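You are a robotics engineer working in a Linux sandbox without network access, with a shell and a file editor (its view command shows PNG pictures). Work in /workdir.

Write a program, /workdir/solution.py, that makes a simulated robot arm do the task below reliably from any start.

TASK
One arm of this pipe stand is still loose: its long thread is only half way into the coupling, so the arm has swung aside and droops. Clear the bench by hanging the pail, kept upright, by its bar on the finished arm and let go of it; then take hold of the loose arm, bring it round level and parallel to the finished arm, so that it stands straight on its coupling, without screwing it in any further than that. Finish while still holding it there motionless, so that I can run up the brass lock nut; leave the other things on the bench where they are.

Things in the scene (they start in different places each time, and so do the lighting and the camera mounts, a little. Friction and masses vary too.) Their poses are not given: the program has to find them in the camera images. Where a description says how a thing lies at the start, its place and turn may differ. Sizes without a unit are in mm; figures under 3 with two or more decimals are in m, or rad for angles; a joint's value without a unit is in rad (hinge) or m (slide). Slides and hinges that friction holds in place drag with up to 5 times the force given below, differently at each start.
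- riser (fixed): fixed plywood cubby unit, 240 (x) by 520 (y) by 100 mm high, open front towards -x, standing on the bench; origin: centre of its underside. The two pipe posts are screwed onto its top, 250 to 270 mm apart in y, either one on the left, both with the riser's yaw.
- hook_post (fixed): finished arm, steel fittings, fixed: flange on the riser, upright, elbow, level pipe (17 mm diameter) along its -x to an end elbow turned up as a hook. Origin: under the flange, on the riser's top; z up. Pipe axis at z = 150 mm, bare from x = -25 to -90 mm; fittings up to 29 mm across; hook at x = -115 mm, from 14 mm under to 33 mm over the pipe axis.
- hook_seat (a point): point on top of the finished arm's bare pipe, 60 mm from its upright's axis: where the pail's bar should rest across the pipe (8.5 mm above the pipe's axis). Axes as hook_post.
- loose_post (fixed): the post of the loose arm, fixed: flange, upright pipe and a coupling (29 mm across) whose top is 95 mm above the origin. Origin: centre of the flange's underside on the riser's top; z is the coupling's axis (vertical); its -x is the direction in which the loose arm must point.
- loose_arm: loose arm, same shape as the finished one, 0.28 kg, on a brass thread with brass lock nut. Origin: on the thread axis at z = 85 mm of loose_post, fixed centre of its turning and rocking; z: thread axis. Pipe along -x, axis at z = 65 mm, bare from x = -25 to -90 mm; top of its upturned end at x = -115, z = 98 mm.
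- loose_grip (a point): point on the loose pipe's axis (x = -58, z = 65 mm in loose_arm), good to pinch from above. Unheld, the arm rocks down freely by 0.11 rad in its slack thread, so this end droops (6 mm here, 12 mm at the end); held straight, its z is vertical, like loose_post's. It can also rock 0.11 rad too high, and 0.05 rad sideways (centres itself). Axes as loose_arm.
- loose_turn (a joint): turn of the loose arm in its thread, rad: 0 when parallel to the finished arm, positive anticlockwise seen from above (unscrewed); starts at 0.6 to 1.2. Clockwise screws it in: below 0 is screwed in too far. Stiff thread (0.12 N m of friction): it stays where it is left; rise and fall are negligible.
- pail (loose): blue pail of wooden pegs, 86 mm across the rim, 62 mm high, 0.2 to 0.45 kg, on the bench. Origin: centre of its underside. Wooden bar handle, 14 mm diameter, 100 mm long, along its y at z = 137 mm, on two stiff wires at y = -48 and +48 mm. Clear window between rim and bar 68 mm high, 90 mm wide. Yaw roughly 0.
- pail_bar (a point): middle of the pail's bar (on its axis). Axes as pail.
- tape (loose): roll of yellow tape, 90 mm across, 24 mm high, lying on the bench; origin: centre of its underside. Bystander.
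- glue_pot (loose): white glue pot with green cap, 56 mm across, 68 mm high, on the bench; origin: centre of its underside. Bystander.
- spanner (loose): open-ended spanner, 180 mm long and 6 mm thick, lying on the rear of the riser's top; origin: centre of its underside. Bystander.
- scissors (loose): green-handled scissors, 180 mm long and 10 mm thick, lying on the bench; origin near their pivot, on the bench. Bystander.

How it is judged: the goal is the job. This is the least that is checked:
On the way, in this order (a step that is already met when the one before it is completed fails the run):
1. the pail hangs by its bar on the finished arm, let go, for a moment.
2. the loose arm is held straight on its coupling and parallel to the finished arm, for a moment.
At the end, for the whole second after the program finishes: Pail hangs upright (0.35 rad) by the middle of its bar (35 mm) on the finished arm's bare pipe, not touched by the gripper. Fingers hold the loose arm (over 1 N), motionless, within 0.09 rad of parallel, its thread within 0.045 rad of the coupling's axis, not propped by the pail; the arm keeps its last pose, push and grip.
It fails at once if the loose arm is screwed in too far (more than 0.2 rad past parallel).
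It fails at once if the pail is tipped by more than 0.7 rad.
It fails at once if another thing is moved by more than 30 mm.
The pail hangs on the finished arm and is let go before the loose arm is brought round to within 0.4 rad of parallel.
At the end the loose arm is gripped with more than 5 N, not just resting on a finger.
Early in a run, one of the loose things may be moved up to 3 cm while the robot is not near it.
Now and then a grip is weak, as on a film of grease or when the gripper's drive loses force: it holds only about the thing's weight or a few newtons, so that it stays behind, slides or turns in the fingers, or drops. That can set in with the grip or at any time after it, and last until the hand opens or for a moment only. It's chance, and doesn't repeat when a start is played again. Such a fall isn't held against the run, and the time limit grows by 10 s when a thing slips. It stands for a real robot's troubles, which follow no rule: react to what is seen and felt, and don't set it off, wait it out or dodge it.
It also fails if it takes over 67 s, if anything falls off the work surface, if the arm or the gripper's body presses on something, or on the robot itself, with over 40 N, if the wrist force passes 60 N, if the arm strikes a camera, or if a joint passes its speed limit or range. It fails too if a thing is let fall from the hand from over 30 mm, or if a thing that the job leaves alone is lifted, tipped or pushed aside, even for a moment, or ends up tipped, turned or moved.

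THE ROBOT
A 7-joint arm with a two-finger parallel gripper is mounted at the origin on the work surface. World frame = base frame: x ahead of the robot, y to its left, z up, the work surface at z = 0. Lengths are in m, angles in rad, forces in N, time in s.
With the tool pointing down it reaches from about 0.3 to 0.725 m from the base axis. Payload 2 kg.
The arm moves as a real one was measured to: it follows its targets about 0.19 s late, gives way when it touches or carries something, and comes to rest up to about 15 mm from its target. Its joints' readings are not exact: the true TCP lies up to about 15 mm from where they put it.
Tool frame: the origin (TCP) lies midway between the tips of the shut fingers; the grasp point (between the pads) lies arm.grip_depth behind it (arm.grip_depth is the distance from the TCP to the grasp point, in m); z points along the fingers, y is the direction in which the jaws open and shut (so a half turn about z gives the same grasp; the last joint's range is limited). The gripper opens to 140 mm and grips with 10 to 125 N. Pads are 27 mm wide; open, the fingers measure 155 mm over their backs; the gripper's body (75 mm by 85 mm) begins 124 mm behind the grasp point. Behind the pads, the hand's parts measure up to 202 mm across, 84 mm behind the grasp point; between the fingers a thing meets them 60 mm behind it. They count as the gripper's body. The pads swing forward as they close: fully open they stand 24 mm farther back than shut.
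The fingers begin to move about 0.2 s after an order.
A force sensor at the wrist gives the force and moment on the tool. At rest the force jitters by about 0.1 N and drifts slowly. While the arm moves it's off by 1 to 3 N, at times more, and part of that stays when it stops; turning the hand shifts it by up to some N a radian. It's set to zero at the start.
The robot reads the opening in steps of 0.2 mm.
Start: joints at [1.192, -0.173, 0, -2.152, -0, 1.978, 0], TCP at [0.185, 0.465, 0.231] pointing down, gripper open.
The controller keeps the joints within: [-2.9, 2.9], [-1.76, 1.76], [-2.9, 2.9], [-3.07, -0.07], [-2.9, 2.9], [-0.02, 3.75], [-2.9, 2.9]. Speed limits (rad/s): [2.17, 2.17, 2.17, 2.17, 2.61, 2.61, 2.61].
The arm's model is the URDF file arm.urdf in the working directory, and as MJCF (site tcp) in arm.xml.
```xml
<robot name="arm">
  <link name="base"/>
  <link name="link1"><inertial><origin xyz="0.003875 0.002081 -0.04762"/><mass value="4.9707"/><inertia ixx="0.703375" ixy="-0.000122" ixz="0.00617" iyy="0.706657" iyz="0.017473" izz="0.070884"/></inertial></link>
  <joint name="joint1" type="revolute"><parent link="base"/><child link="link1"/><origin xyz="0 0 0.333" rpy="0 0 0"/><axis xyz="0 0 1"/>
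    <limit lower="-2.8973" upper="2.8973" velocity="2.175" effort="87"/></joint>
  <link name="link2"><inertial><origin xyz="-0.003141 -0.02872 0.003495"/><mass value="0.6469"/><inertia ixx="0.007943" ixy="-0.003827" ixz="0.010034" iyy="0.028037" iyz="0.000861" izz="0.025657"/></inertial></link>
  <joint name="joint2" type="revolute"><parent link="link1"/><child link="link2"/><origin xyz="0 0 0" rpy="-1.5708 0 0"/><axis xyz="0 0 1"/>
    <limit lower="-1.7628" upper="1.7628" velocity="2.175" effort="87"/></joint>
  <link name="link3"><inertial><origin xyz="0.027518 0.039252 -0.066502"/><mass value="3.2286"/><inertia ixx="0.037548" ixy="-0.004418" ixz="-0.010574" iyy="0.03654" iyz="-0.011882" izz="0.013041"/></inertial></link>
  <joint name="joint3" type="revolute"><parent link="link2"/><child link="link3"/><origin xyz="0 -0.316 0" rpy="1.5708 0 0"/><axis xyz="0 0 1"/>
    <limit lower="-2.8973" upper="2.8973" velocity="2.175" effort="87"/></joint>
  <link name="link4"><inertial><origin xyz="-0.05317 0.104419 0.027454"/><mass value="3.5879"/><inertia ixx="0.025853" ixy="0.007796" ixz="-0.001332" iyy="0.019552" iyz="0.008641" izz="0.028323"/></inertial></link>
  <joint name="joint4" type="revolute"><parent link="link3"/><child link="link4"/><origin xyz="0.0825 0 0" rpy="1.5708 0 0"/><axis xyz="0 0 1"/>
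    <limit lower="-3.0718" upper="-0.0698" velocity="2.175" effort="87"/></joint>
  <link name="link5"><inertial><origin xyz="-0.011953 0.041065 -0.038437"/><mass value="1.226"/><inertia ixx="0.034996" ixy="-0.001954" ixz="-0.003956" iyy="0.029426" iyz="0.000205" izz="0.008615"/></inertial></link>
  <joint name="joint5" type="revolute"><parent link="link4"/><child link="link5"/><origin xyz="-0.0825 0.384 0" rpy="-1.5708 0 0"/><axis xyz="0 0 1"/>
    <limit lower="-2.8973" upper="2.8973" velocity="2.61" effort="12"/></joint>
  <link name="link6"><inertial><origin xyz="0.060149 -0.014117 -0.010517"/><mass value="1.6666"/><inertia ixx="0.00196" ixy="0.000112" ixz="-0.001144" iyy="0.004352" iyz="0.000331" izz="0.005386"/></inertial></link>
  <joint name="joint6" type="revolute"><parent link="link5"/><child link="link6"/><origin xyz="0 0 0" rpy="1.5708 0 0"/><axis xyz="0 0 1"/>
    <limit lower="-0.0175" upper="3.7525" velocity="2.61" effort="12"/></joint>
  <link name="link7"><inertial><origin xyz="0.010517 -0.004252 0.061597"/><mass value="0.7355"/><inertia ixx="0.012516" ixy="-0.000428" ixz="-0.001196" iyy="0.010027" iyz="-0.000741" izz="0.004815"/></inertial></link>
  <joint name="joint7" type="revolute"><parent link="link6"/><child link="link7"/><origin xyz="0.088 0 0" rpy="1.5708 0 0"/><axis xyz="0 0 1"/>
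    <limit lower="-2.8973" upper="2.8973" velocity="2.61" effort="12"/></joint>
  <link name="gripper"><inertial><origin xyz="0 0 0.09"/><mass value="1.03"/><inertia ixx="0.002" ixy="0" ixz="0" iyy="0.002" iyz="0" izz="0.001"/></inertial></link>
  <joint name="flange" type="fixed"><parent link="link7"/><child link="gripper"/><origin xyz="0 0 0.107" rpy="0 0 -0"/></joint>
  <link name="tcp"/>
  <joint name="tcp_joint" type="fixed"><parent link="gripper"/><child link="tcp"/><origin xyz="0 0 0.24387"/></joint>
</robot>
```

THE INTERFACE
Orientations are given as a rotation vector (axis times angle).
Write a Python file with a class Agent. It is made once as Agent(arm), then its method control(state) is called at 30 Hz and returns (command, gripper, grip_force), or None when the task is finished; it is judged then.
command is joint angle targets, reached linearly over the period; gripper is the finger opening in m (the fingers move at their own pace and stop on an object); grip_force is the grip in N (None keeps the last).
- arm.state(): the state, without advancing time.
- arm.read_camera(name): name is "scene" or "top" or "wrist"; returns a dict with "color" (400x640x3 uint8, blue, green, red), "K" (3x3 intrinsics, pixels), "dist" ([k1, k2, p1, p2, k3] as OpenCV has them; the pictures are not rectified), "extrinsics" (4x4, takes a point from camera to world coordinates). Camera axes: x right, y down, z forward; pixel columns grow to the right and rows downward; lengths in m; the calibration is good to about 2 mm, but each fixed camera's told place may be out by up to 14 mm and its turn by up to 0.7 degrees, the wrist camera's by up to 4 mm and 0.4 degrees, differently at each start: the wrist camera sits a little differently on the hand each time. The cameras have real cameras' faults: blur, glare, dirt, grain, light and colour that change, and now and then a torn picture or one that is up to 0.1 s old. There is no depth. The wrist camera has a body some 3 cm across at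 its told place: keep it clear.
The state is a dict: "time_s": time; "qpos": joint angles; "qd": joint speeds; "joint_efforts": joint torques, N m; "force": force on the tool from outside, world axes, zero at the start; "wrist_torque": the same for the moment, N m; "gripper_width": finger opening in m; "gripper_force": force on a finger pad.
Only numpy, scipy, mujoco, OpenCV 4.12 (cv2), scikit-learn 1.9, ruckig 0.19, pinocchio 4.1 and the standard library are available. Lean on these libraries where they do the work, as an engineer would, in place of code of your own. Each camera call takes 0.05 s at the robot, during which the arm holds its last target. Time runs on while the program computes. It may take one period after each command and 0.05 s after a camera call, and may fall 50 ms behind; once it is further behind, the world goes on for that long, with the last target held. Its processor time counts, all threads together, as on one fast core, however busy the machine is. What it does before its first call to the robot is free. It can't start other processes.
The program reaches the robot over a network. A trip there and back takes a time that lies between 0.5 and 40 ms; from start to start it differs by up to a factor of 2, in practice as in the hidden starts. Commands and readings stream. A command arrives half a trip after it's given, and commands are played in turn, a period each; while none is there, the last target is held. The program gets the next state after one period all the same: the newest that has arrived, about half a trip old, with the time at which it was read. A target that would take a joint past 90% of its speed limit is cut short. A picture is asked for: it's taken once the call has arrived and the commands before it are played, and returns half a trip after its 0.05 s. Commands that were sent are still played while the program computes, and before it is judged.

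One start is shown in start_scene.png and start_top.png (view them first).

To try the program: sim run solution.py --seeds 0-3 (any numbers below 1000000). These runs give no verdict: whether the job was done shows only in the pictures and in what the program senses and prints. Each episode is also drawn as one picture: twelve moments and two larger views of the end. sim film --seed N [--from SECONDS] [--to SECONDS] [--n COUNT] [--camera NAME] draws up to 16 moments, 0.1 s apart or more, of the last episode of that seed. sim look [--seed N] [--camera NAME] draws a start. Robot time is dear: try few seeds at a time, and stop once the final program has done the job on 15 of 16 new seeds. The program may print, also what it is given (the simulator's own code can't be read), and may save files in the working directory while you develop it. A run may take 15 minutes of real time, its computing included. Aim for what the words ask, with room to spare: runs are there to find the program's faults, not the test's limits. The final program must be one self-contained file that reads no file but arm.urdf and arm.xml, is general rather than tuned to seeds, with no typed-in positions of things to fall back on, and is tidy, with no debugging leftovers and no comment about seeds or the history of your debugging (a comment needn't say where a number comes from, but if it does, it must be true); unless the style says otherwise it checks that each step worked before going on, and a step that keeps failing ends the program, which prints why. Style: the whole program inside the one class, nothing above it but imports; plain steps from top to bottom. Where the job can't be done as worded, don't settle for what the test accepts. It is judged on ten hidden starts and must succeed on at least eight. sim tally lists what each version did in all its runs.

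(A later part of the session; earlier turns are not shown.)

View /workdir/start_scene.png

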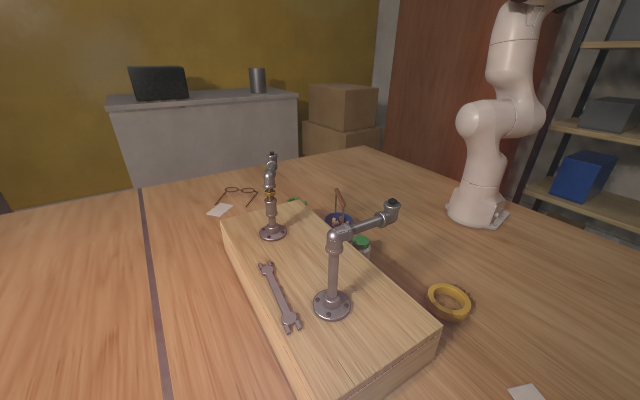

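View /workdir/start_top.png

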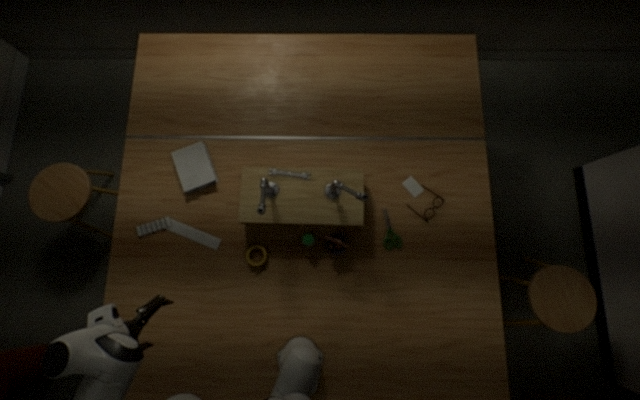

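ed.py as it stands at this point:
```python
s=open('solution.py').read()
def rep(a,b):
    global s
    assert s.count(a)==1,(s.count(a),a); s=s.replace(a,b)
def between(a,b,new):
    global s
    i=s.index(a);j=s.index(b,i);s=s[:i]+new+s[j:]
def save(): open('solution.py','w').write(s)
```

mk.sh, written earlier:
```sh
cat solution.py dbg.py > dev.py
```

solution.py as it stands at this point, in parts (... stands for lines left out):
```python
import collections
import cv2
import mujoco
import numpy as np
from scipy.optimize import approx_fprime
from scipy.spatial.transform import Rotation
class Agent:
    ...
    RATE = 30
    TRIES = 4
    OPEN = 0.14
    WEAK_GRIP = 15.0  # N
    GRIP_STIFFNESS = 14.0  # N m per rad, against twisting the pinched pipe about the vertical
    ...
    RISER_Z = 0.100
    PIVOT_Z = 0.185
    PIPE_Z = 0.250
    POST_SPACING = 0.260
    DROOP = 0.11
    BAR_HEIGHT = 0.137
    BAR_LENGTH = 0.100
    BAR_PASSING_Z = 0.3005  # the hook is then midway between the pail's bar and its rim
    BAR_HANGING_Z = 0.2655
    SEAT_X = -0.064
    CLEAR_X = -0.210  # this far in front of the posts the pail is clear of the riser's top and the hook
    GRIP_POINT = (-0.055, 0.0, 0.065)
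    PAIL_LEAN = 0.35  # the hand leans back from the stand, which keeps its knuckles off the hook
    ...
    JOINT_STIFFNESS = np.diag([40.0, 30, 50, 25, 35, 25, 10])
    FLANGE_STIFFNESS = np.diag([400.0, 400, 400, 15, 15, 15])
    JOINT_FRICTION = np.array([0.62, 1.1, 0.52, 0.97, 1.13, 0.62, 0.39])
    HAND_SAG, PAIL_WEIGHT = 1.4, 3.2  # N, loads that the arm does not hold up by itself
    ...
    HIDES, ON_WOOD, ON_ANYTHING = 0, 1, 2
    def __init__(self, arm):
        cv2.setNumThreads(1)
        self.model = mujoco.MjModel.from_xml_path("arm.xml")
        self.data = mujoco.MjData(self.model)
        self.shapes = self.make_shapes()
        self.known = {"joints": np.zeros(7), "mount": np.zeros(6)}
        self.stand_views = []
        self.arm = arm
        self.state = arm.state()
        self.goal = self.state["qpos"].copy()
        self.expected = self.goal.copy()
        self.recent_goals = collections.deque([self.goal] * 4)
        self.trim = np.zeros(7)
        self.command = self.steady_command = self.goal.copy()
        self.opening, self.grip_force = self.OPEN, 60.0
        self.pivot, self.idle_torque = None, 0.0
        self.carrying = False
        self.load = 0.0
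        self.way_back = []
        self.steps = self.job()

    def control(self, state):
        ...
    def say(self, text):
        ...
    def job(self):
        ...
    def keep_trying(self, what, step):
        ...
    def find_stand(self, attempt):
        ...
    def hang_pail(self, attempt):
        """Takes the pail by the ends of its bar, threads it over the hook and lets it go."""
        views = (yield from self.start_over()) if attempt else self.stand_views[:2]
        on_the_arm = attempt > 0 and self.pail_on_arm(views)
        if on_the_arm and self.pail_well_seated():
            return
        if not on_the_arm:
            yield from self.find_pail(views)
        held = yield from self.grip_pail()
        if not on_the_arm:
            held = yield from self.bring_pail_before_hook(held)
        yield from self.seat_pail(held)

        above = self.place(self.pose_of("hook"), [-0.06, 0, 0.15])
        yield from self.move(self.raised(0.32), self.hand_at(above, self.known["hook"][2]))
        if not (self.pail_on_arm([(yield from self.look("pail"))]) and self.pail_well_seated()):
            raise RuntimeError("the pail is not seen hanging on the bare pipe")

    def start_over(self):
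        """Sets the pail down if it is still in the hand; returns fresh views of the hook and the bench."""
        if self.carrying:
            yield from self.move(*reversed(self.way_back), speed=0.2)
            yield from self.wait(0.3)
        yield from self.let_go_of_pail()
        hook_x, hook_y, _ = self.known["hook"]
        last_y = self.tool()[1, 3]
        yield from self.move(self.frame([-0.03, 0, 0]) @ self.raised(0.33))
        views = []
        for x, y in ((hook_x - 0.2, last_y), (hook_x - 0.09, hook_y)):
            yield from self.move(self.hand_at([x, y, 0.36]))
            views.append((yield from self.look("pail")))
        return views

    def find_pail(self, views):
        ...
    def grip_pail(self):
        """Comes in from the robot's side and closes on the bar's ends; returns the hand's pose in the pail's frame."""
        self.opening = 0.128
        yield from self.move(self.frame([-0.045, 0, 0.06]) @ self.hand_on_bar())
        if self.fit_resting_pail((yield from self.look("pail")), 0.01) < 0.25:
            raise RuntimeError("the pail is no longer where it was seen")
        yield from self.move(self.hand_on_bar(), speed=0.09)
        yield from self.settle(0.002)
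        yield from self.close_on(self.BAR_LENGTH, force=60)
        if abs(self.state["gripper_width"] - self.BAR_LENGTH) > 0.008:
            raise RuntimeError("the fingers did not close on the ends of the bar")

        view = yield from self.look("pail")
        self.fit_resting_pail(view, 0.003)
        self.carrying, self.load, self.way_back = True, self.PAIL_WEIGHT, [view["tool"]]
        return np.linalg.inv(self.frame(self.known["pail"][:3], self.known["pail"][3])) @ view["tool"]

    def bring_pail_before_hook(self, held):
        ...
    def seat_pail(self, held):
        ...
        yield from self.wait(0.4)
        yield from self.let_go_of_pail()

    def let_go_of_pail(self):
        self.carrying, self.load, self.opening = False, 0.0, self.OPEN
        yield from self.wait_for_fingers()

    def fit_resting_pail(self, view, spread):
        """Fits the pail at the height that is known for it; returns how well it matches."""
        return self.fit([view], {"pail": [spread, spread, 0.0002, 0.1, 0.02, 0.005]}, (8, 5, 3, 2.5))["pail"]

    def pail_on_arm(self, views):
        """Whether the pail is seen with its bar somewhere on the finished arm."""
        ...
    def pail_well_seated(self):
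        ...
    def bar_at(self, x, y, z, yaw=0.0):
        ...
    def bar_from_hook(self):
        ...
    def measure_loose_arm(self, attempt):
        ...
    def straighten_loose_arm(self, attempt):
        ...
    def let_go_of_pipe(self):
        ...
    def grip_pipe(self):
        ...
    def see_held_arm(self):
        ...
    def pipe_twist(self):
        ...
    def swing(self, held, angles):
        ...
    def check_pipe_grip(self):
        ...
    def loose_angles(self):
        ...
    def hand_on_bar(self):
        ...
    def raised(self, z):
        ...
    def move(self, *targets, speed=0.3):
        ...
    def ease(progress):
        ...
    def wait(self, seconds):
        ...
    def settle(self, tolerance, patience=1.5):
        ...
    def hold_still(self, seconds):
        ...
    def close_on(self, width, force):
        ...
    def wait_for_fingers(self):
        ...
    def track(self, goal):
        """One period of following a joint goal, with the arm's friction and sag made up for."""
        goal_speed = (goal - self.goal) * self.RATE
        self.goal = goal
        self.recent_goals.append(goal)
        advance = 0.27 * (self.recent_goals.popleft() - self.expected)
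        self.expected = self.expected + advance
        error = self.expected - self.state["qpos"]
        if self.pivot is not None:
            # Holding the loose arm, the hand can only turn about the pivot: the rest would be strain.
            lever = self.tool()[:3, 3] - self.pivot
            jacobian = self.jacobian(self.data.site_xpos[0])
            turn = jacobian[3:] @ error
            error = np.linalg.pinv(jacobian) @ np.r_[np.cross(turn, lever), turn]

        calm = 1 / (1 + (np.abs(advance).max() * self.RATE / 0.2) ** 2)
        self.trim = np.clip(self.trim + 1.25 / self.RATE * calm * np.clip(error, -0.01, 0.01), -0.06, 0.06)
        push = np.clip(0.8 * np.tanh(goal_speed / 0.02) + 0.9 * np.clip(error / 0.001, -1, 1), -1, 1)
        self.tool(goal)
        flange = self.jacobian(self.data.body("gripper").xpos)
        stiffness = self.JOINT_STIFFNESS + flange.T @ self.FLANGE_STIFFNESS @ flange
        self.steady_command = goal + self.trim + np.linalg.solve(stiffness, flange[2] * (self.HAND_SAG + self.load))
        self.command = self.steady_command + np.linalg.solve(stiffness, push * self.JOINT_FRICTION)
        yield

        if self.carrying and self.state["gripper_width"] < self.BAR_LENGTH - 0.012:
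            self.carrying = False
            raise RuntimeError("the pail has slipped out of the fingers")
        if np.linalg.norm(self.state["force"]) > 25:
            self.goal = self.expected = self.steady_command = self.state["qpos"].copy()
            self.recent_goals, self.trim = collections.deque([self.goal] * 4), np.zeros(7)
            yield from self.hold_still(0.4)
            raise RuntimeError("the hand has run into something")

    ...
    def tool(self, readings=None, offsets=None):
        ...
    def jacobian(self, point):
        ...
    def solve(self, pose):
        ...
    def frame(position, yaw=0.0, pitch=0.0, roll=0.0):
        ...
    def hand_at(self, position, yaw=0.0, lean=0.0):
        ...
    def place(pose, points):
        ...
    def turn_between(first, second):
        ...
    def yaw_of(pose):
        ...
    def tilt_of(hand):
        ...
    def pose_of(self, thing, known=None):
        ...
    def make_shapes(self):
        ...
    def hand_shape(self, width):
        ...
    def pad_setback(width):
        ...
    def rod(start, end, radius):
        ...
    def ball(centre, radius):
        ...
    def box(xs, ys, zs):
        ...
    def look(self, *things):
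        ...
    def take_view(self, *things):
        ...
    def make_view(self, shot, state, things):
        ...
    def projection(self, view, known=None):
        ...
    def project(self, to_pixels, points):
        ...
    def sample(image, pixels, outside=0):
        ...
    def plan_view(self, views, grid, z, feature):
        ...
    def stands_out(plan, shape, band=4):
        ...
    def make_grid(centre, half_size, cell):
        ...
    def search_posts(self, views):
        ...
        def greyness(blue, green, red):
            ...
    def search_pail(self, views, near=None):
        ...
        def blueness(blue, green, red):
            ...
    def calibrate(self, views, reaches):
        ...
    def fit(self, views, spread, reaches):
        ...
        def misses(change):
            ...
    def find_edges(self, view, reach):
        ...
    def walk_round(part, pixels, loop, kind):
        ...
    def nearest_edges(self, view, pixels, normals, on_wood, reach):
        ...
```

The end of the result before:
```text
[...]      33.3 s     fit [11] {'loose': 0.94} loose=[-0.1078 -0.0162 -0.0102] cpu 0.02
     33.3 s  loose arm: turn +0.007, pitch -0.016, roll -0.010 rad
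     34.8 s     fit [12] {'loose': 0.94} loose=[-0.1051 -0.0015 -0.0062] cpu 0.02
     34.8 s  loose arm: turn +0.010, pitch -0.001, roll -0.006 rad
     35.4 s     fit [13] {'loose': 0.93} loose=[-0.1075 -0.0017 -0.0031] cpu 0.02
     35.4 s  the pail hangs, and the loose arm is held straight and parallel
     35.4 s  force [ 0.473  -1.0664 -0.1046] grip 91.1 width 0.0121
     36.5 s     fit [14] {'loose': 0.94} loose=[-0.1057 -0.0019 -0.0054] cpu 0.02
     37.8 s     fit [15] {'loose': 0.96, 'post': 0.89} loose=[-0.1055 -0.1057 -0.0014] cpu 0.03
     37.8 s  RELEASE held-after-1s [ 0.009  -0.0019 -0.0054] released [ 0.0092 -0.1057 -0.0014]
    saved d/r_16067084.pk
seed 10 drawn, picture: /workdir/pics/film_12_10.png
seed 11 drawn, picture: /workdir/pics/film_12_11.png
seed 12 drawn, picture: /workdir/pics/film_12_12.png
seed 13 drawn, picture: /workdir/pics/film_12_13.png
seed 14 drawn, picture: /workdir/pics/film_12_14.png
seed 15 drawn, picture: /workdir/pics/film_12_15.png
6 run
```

```bash
cd /workdir; python3 - <<'E'
from ed import *
rep("""        held = yield from self.grip_pail()
        if not on_the_arm:
            held = yield from self.bring_pail_before_hook(held)
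        yield from self.seat_pail(held)
""","""        yield from self.grip_pail()
        if not on_the_arm:
            yield from self.bring_pail_before_hook()
        yield from self.seat_pail()
""")
rep("""        if self.carrying:
            yield from self.move(*reversed(self.way_back), speed=0.2)
            yield from self.wait(0.3)
""","""        if self.on_pail is not None:
            way_back = self.trail[::-1]
            if (yield from self.pail_slide()) is not None:
                for goal in way_back:
                    yield from self.track(goal)
                yield from self.wait(0.3)
""")
rep("closes on the bar's ends; returns the hand's pose in the pail's frame.","closes on the ends of the bar.")
between("        self.carrying, self.load, self.way_back = True","    def fit_resting_pail",'''        self.on_pail = np.linalg.inv(self.frame(self.known["pail"][:3], self.known["pail"][3])) @ view["tool"]
        self.load, self.trail = self.PAIL_WEIGHT, []

    def bring_pail_before_hook(self):
        """Draws the pail from under the riser's edge, carries it over and checks how it sits in the hand."""
        x, y, z = self.bar_from_hook()
        yaw = self.known["pail"][3] - self.known["hook"][2]
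        clear_x, carrying_z = min(x, self.CLEAR_X), z + 0.105
        drawing_out = [self.bar_at(x, y, z + 0.01, yaw), self.bar_at(clear_x, y, z + 0.01, yaw)]
        carrying = [self.bar_at(clear_x, y, carrying_z, yaw), self.bar_at(self.CLEAR_X, 0, carrying_z),
                    self.bar_at(self.CLEAR_X, 0, self.BAR_PASSING_Z)]
        for way, speed in ((drawing_out, 0.12), (carrying, 0.2)):
            for _ in self.move(*(bar @ self.on_pail for bar in way), speed=speed):
                yield
                if self.state["gripper_force"] < self.WEAK_GRIP:
                    raise RuntimeError("the grip on the pail is weak")

        slid = yield from self.pail_slide()
        if slid is None or abs(slid) > 0.012:
            raise RuntimeError("the pail has slid in the fingers")
        self.on_pail = self.frame([0, 0, slid]) @ self.on_pail
        if abs(slid) > 0.003:
            yield from self.move(carrying[-1] @ self.on_pail)
            slid = yield from self.pail_slide()
            if slid is None or abs(slid) > 0.002:
                raise RuntimeError("the pail keeps sliding in the fingers")

    def pail_slide(self):
        """How far the pail has slid down in the fingers, or None if it is not seen there."""
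        view = yield from self.look("pail")
        gripped = view["tool"] @ np.linalg.inv(self.on_pail)
        self.known["pail"] = np.r_[gripped[:3, 3], self.yaw_of(gripped), 0, 0]
        match = self.fit([view], {"pail": [0.0005, 0.001, 0.01, 0.03, 0.1, 0.02]}, (20, 14, 8, 4, 2.5))["pail"]
        return gripped[2, 3] - self.known["pail"][2] if match > 0.35 else None

    def seat_pail(self):
        """Passes the bar over the hook, lowers it on the pipe and lets go."""
        yield from self.move(self.bar_at(self.SEAT_X, 0, self.BAR_PASSING_Z) @ self.on_pail, speed=0.11)
        self.load = 0.0
        yield from self.move(self.bar_at(self.SEAT_X, 0, self.BAR_HANGING_Z - 0.001) @ self.on_pail, speed=0.05)
        yield from self.wait(0.4)
        yield from self.let_go_of_pail()

    def let_go_of_pail(self):
        self.on_pail, self.load, self.opening = None, 0.0, self.OPEN
        yield from self.wait_for_fingers()

''')
rep("""        self.carrying = False
        self.load = 0.0
        self.way_back = []
""","""        self.on_pail = None  # while the pail is held: the hand's pose in the frame of its bar
        self.load, self.trail = 0.0, []
""")
rep("""        if self.carrying and self.state["gripper_width"] < self.BAR_LENGTH - 0.012:
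            self.carrying = False
""","""        if self.on_pail is not None and self.state["gripper_width"] < self.BAR_LENGTH - 0.012:
            self.on_pail = None
""")
rep("        self.recent_goals.append(goal)\n","        self.trail.append(goal)\n        self.recent_goals.append(goal)\n")
save()
E
cat > inj.py <<'E'
_Dbg = Agent
class Agent(_Dbg):
    RELEASE_TEST = False
    MODE = "@@"
    _t0 = None
    def control(self, state):
        r = super().control(state)
        if r is None: return r
        t = state['time_s']; m = self.MODE
        if self._t0 is None:
            z = self.tool()[2,3]; bx = self.place(np.linalg.inv(self.bar_at(0,0,0)), self.tool()[:3,3]) if 'hook' in self.known else None
            held = self.on_pail is not None
            if (m=='behind' and held) or (m=='mid' and held and z>.2) or (m=='high' and held and z>.255) or (m=='pipe' and held and bx[0]>-.115) or (m=='turn' and self.pivot is not None and self.yaw_of(self.tool())-self.known['hook'][2]<.3):
                self._t0=t; self.say('INJECT '+m)
        elif t-self._t0 < (1.0 if m=='behind' else .3):
            return r[0], (.024 if m=='turn' else .104), r[2]
        return r
E
sh mk.sh; i=20; for m in behind mid pipe turn; do (cat dev.py; sed "s/@@/$m/" inj.py) > inj_$m.py; sim run inj_$m.py --seeds $i | cut -c1-170; i=$((i+1)); done
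```

```text
seed 20: ran (53.85 s, 0.61 s of it while the program computed)
  peaks (forces smoothed over 0.04 s; joint_speed as a share of its limit): {'wrist_N': 11.15, 'joint_speed': 0.71}
  printed:
      4.7 s     fit [0, 1] {'post': 1.0, 'hook': 0.97, 'loose': 0.91}  cpu 0.09
      6.8 s     fit [0, 1, 2] {'post': 1.0, 'hook': 0.97, 'loose': 0.93} joints=[-0.0003  0.0077 -0.0005 -0.0039  0.0258  0.0004 -0.005 ] mount=[-0.0008 -0.0001 -0.0005 -
      6.8 s  stand found, the loose arm is turned by 1.02 rad
      8.5 s     fit [3] {'pail': 0.85} pail=[0.4449 0.1354 0.137  0.0211 0.0035 0.    ] cpu 0.02
     10.1 s     fit [4] {'pail': 0.52} pail=[ 0.4495  0.136   0.1371 -0.0012  0.0626 -0.0025] cpu 0.02
     12.9 s     fit [5] {'pail': 0.51} pail=[ 0.4494  0.1359  0.1369 -0.007   0.0551 -0.0027] cpu 0.02
     12.9 s  INJECT behind
     13.2 s  hanging the pail: the grip on the pail is weak
     13.7 s     fit [6] {'pail': 0.75} pail=[ 0.451   0.1356  0.1372 -0.0039  0.0788 -0.002 ] cpu 0.02
     14.5 s  hanging the pail: the hand has run into something
     14.6 s     fit [7] {'pail': 0.6} pail=[ 0.452   0.1375  0.1356 -0.001   0.0499 -0.0002] cpu 0.02
     21.4 s     fit [8, 9] {'pail': 0.04} pail=[ 0.5763 -0.1411  0.265  -0.058  -0.0326 -0.074 ] cpu 0.04
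     21.4 s     fit [8, 9] {'pail': 0.12} pail=[ 0.547  -0.1391  0.2667 -0.0094 -0.1358 -0.0711] cpu 0.04
     21.4 s     fit [8, 9] {'pail': 0.04} pail=[ 0.5936 -0.1476  0.2656 -0.0215  0.1297  0.1257] cpu 0.03
     23.1 s     fit [10] {'pail': 0.83} pail=[0.4467 0.1363 0.137  0.0194 0.0033 0.0002] cpu 0.02
     24.7 s     fit [11] {'pail': 0.5} pail=[ 0.4502  0.1366  0.1371  0.0015  0.0522 -0.0002] cpu 0.02
     27.4 s     fit [12] {'pail': 0.71} pail=[ 0.45    0.1364  0.1368 -0.0006  0.0398 -0.0005] cpu 0.03
     31.4 s     fit [13] {'pail': 0.76} pail=[ 0.4226 -0.1464  0.2995  0.0341  0.0167 -0.0003] cpu 0.03
     37.1 s     fit [14] {'pail': 0.76} pail=[ 0.5654 -0.1483  0.2628  0.0306 -0.0001 -0.0018] cpu 0.02
     37.1 s  the pail hangs 67 mm out, +0 mm off centre, tilted by 0.00 rad
     41.1 s     fit [0, 1, 2, 15, 16] {'post': 0.98, 'hook': 0.97, 'loose': 0.95} joints=[-0.0003  0.0064 -0.0001 -0.006   0.0226  0.0005 -0.0038] mount=[-0.0016 -0.0002 
     44.2 s     fit [17] {'loose': 0.94} loose=[ 1.0196 -0.1146  0.0048] cpu 0.02
     50.3 s     fit [18] {'loose': 0.96} loose=[ 0.0071 -0.0154 -0.0105] cpu 0.02
     50.3 s  loose arm: turn +0.008, pitch -0.015, roll -0.010 rad
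     51.9 s     fit [19] {'loose': 0.99} loose=[ 0.0066  0.0018 -0.002 ] cpu 0.01
     51.9 s  loose arm: turn +0.008, pitch +0.002, roll -0.002 rad
     52.5 s     fit [20] {'loose': 0.98} loose=[ 0.0053  0.0018 -0.0003] cpu 0.02
     52.5 s  the pail hangs, and the loose arm is held straight and parallel
     52.5 s  force [ 2.1628 -0.8704 -0.0979] grip 91.1 width 0.0123
    saved d/r_16254372.pk
seed 20 drawn, picture: /workdir/pics/film_13_20.png
1 run
seed 21: ran (51.2 s, 0.63 s of it while the program computed)
  peaks (forces smoothed over 0.04 s; joint_speed as a share of its limit): {'wrist_N': 4.37, 'joint_speed': 0.7}
  printed:
      4.7 s     fit [0, 1] {'hook': 0.98, 'post': 1.0, 'loose': 0.95}  cpu 0.08
      6.8 s     fit [0, 1, 2] {'hook': 0.98, 'post': 1.0, 'loose': 0.96} joints=[-0.0002  0.0058 -0.0003 -0.0058  0.0224  0.0005 -0.0038] mount=[-0.001   0.0007  0.0001 -
      6.8 s  stand found, the loose arm is turned by 0.93 rad
      8.7 s     fit [3] {'pail': 0.7} pail=[ 0.395  -0.2392  0.137  -0.0132  0.005   0.0016] cpu 0.02
     10.3 s     fit [4] {'pail': 0.77} pail=[ 0.3957 -0.2391  0.1369 -0.0127  0.0199  0.0046] cpu 0.02
     13.1 s     fit [5] {'pail': 0.66} pail=[ 0.3959 -0.2396  0.1366 -0.0078  0.0183  0.0065] cpu 0.02
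     14.5 s  INJECT mid
     14.8 s  hanging the pail: the grip on the pail is weak
     15.2 s  hanging the pail: the pail has slipped out of the fingers
     20.0 s     fit [6, 7] {'pail': 0.15} pail=[ 0.5656 -0.0892  0.2652 -0.3933  0.0044 -0.1397] cpu 0.02
     20.0 s     fit [6, 7] {'pail': 0.13} pail=[ 0.5407 -0.0947  0.2596 -0.1649 -0.1791 -0.0222] cpu 0.02
     20.0 s     fit [6, 7] {'pail': 0.27} pail=[ 0.5934 -0.0946  0.2589 -0.1401  0.2673 -0.1263] cpu 0.02
     21.8 s     fit [8] {'pail': 0.62} pail=[ 0.3655 -0.1801  0.137  -0.1798  0.0192  0.0009] cpu 0.02
     23.3 s     fit [9] {'pail': 0.85} pail=[ 0.365  -0.179   0.1369 -0.1323  0.0166  0.0025] cpu 0.02
     26.2 s     fit [10] {'pail': 0.94} pail=[ 0.3659 -0.1809  0.1366 -0.1329  0.0199  0.0025] cpu 0.03
     29.1 s     fit [11] {'pail': 0.83} pail=[ 0.4174 -0.0831  0.3021 -0.1091  0.016   0.006 ] cpu 0.03
     34.8 s     fit [12] {'pail': 0.75} pail=[ 0.5593 -0.0989  0.2629 -0.1115  0.0062  0.0043] cpu 0.02
     34.8 s  the pail hangs 66 mm out, -1 mm off centre, tilted by 0.01 rad
     38.7 s     fit [0, 1, 2, 13, 14] {'hook': 0.98, 'post': 0.96, 'loose': 0.95} joints=[-0.0002  0.0035 -0.0019 -0.0083  0.0222  0.0009 -0.0038] mount=[-0.0008  0.0006 
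     41.8 s     fit [15] {'loose': 0.98} loose=[ 0.8264 -0.1093  0.0069] cpu 0.02
     47.7 s     fit [16] {'loose': 0.98} loose=[-0.0977 -0.0142 -0.0095] cpu 0.02
     47.7 s  loose arm: turn +0.008, pitch -0.014, roll -0.010 rad
     49.2 s     fit [17] {'loose': 0.98} loose=[-0.0962 -0.0014 -0.0036] cpu 0.02
     49.2 s  loose arm: turn +0.010, pitch -0.001, roll -0.004 rad
     49.8 s     fit [18] {'loose': 0.97} loose=[-0.0949 -0.0017 -0.005 ] cpu 0.02
     49.8 s  the pail hangs, and the loose arm is held straight and parallel
     49.8 s  force [-0.0554 -1.1407  0.0441] grip 91.4 width 0.0123
    saved d/r_16382359.pk
seed 21 drawn, picture: /workdir/pics/film_14_21.png
1 run
seed 22: ran (38.35 s, 0.52 s of it while the program computed)
  peaks (forces smoothed over 0.04 s; joint_speed as a share of its limit): {'wrist_N': 4.66, 'joint_speed': 0.71}
  printed:
      4.7 s     fit [0, 1] {'post': 1.0, 'loose': 0.88, 'hook': 0.96}  cpu 0.04
      6.4 s     fit [0, 1, 2] {'post': 0.99, 'loose': 0.91, 'hook': 0.96} joints=[-0.0003  0.0086  0.0017  0.0008  0.0239 -0.0018 -0.0034] mount=[-0.0015 -0.001  -0.0026 
      6.4 s  stand found, the loose arm is turned by 1.12 rad
      8.2 s     fit [3] {'pail': 0.85} pail=[ 0.4705 -0.0764  0.137  -0.0481  0.0046 -0.0018] cpu 0.01
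      9.8 s     fit [4] {'pail': 0.94} pail=[ 0.4734 -0.0764  0.1369 -0.0486  0.0223 -0.0012] cpu 0.04
     12.4 s     fit [5] {'pail': 0.53} pail=[ 0.4738 -0.0768  0.1366 -0.0494  0.0221 -0.0013] cpu 0.02
     15.2 s     fit [6] {'pail': 0.95} pail=[ 0.4935 -0.1575  0.3027  0.039   0.0166 -0.0025] cpu 0.03
     16.4 s  INJECT pipe
     17.0 s  hanging the pail: the pail has slipped out of the fingers
     21.2 s     fit [7, 8] {'pail': 0.53} pail=[ 0.6334 -0.1495  0.2715  0.0081  0.205  -0.055 ] cpu 0.04
     21.2 s  the pail hangs 68 mm out, +4 mm off centre, tilted by 0.21 rad
     25.3 s     fit [0, 1, 2, 9, 10] {'post': 0.97, 'loose': 0.95, 'hook': 0.95} joints=[-0.0003  0.0077  0.0059 -0.0041  0.0222  0.0009 -0.0027] mount=[-0.0014 -0.0009 -
     28.5 s     fit [11] {'loose': 0.91} loose=[ 1.1574 -0.1084  0.0006] cpu 0.03
     34.8 s     fit [12] {'loose': 0.98} loose=[ 0.048  -0.0132 -0.0105] cpu 0.02
     34.8 s  loose arm: turn +0.010, pitch -0.013, roll -0.010 rad
     36.4 s     fit [13] {'loose': 0.99} loose=[ 0.0503 -0.0028 -0.0058] cpu 0.02
     36.4 s  loose arm: turn +0.013, pitch -0.003, roll -0.006 rad
     37.0 s     fit [14] {'loose': 0.99} loose=[ 0.0503 -0.0028 -0.0057] cpu 0.02
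     37.0 s  the pail hangs, and the loose arm is held straight and parallel
     37.0 s  force [-0.0888  0.0836 -0.2277] grip 91.4 width 0.0123
    saved d/r_16480849.pk
seed 22 drawn, picture: /workdir/pics/film_15_22.png
1 run
seed 23: ran (44.4 s, 0.49 s of it while the program computed)
  peaks (forces smoothed over 0.04 s; joint_speed as a share of its limit): {'wrist_N': 6.2, 'joint_speed': 0.71}
  printed:
      4.7 s     fit [0, 1] {'loose': 0.67, 'hook': 0.61, 'post': 1.0}  cpu 0.09
      6.7 s     fit [0, 1, 2] {'loose': 0.65, 'hook': 0.74, 'post': 0.99} joints=[-0.0003  0.0172  0.0004  0.0064  0.0207  0.004  -0.0034] mount=[ 0.0008  0.0028 -0.0041 
      6.7 s  stand found, the loose arm is turned by 0.90 rad
      8.7 s     fit [3] {'pail': 0.65} pail=[ 0.4693 -0.2422  0.1371 -0.3946  0.044  -0.0024] cpu 0.01
     10.3 s     fit [4] {'pail': 0.85} pail=[ 0.4724 -0.2415  0.1372 -0.3298  0.0329  0.0036] cpu 0.02
     13.1 s     fit [5] {'pail': 0.86} pail=[ 0.4725 -0.2405  0.1374 -0.3285  0.0342  0.0043] cpu 0.02
     17.3 s     fit [6] {'pail': 0.63} pail=[ 0.4974  0.1367  0.3053 -0.0927  0.035  -0.0032] cpu 0.02
     23.2 s     fit [7] {'pail': 0.69} pail=[ 0.641   0.1228  0.2651 -0.0956  0.0187  0.0079] cpu 0.03
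     23.2 s  the pail hangs 66 mm out, -0 mm off centre, tilted by 0.02 rad
     26.8 s     fit [0, 1, 2, 8, 9] {'loose': 0.77, 'hook': 0.72, 'post': 0.94} joints=[-0.0003  0.0159 -0.0029  0.0044  0.024   0.002  -0.0067] mount=[-0.0013  0.0011 -0
     29.9 s     fit [10] {'loose': 0.7} loose=[ 0.7954 -0.1035  0.0062] cpu 0.02
     32.6 s  INJECT turn
     32.9 s  straightening the loose arm: the grip is weak
     33.7 s     fit [11] {'loose': 0.66, 'post': 0.86} loose=[ 0.0521 -0.1021 -0.0006] cpu 0.03
     36.8 s     fit [12] {'loose': 0.76} loose=[ 0.0633 -0.0979 -0.0094] cpu 0.02
     40.9 s     fit [13] {'loose': 0.76} loose=[-0.093  -0.0114 -0.0094] cpu 0.02
     40.9 s  loose arm: turn +0.002, pitch -0.011, roll -0.009 rad
     42.5 s     fit [14] {'loose': 0.78} loose=[-0.0934 -0.0036 -0.002 ] cpu 0.01
     42.5 s  loose arm: turn +0.002, pitch -0.004, roll -0.002 rad
     43.0 s     fit [15] {'loose': 0.76} loose=[-0.0939 -0.0035 -0.001 ] cpu 0.02
     43.0 s  the pail hangs, and the loose arm is held straight and parallel
     43.0 s  force [-1.3207 -2.6351  0.5825] grip 90.8 width 0.0121
    saved d/r_16589594.pk
seed 23 drawn, picture: /workdir/pics/film_16_23.png
1 run
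```

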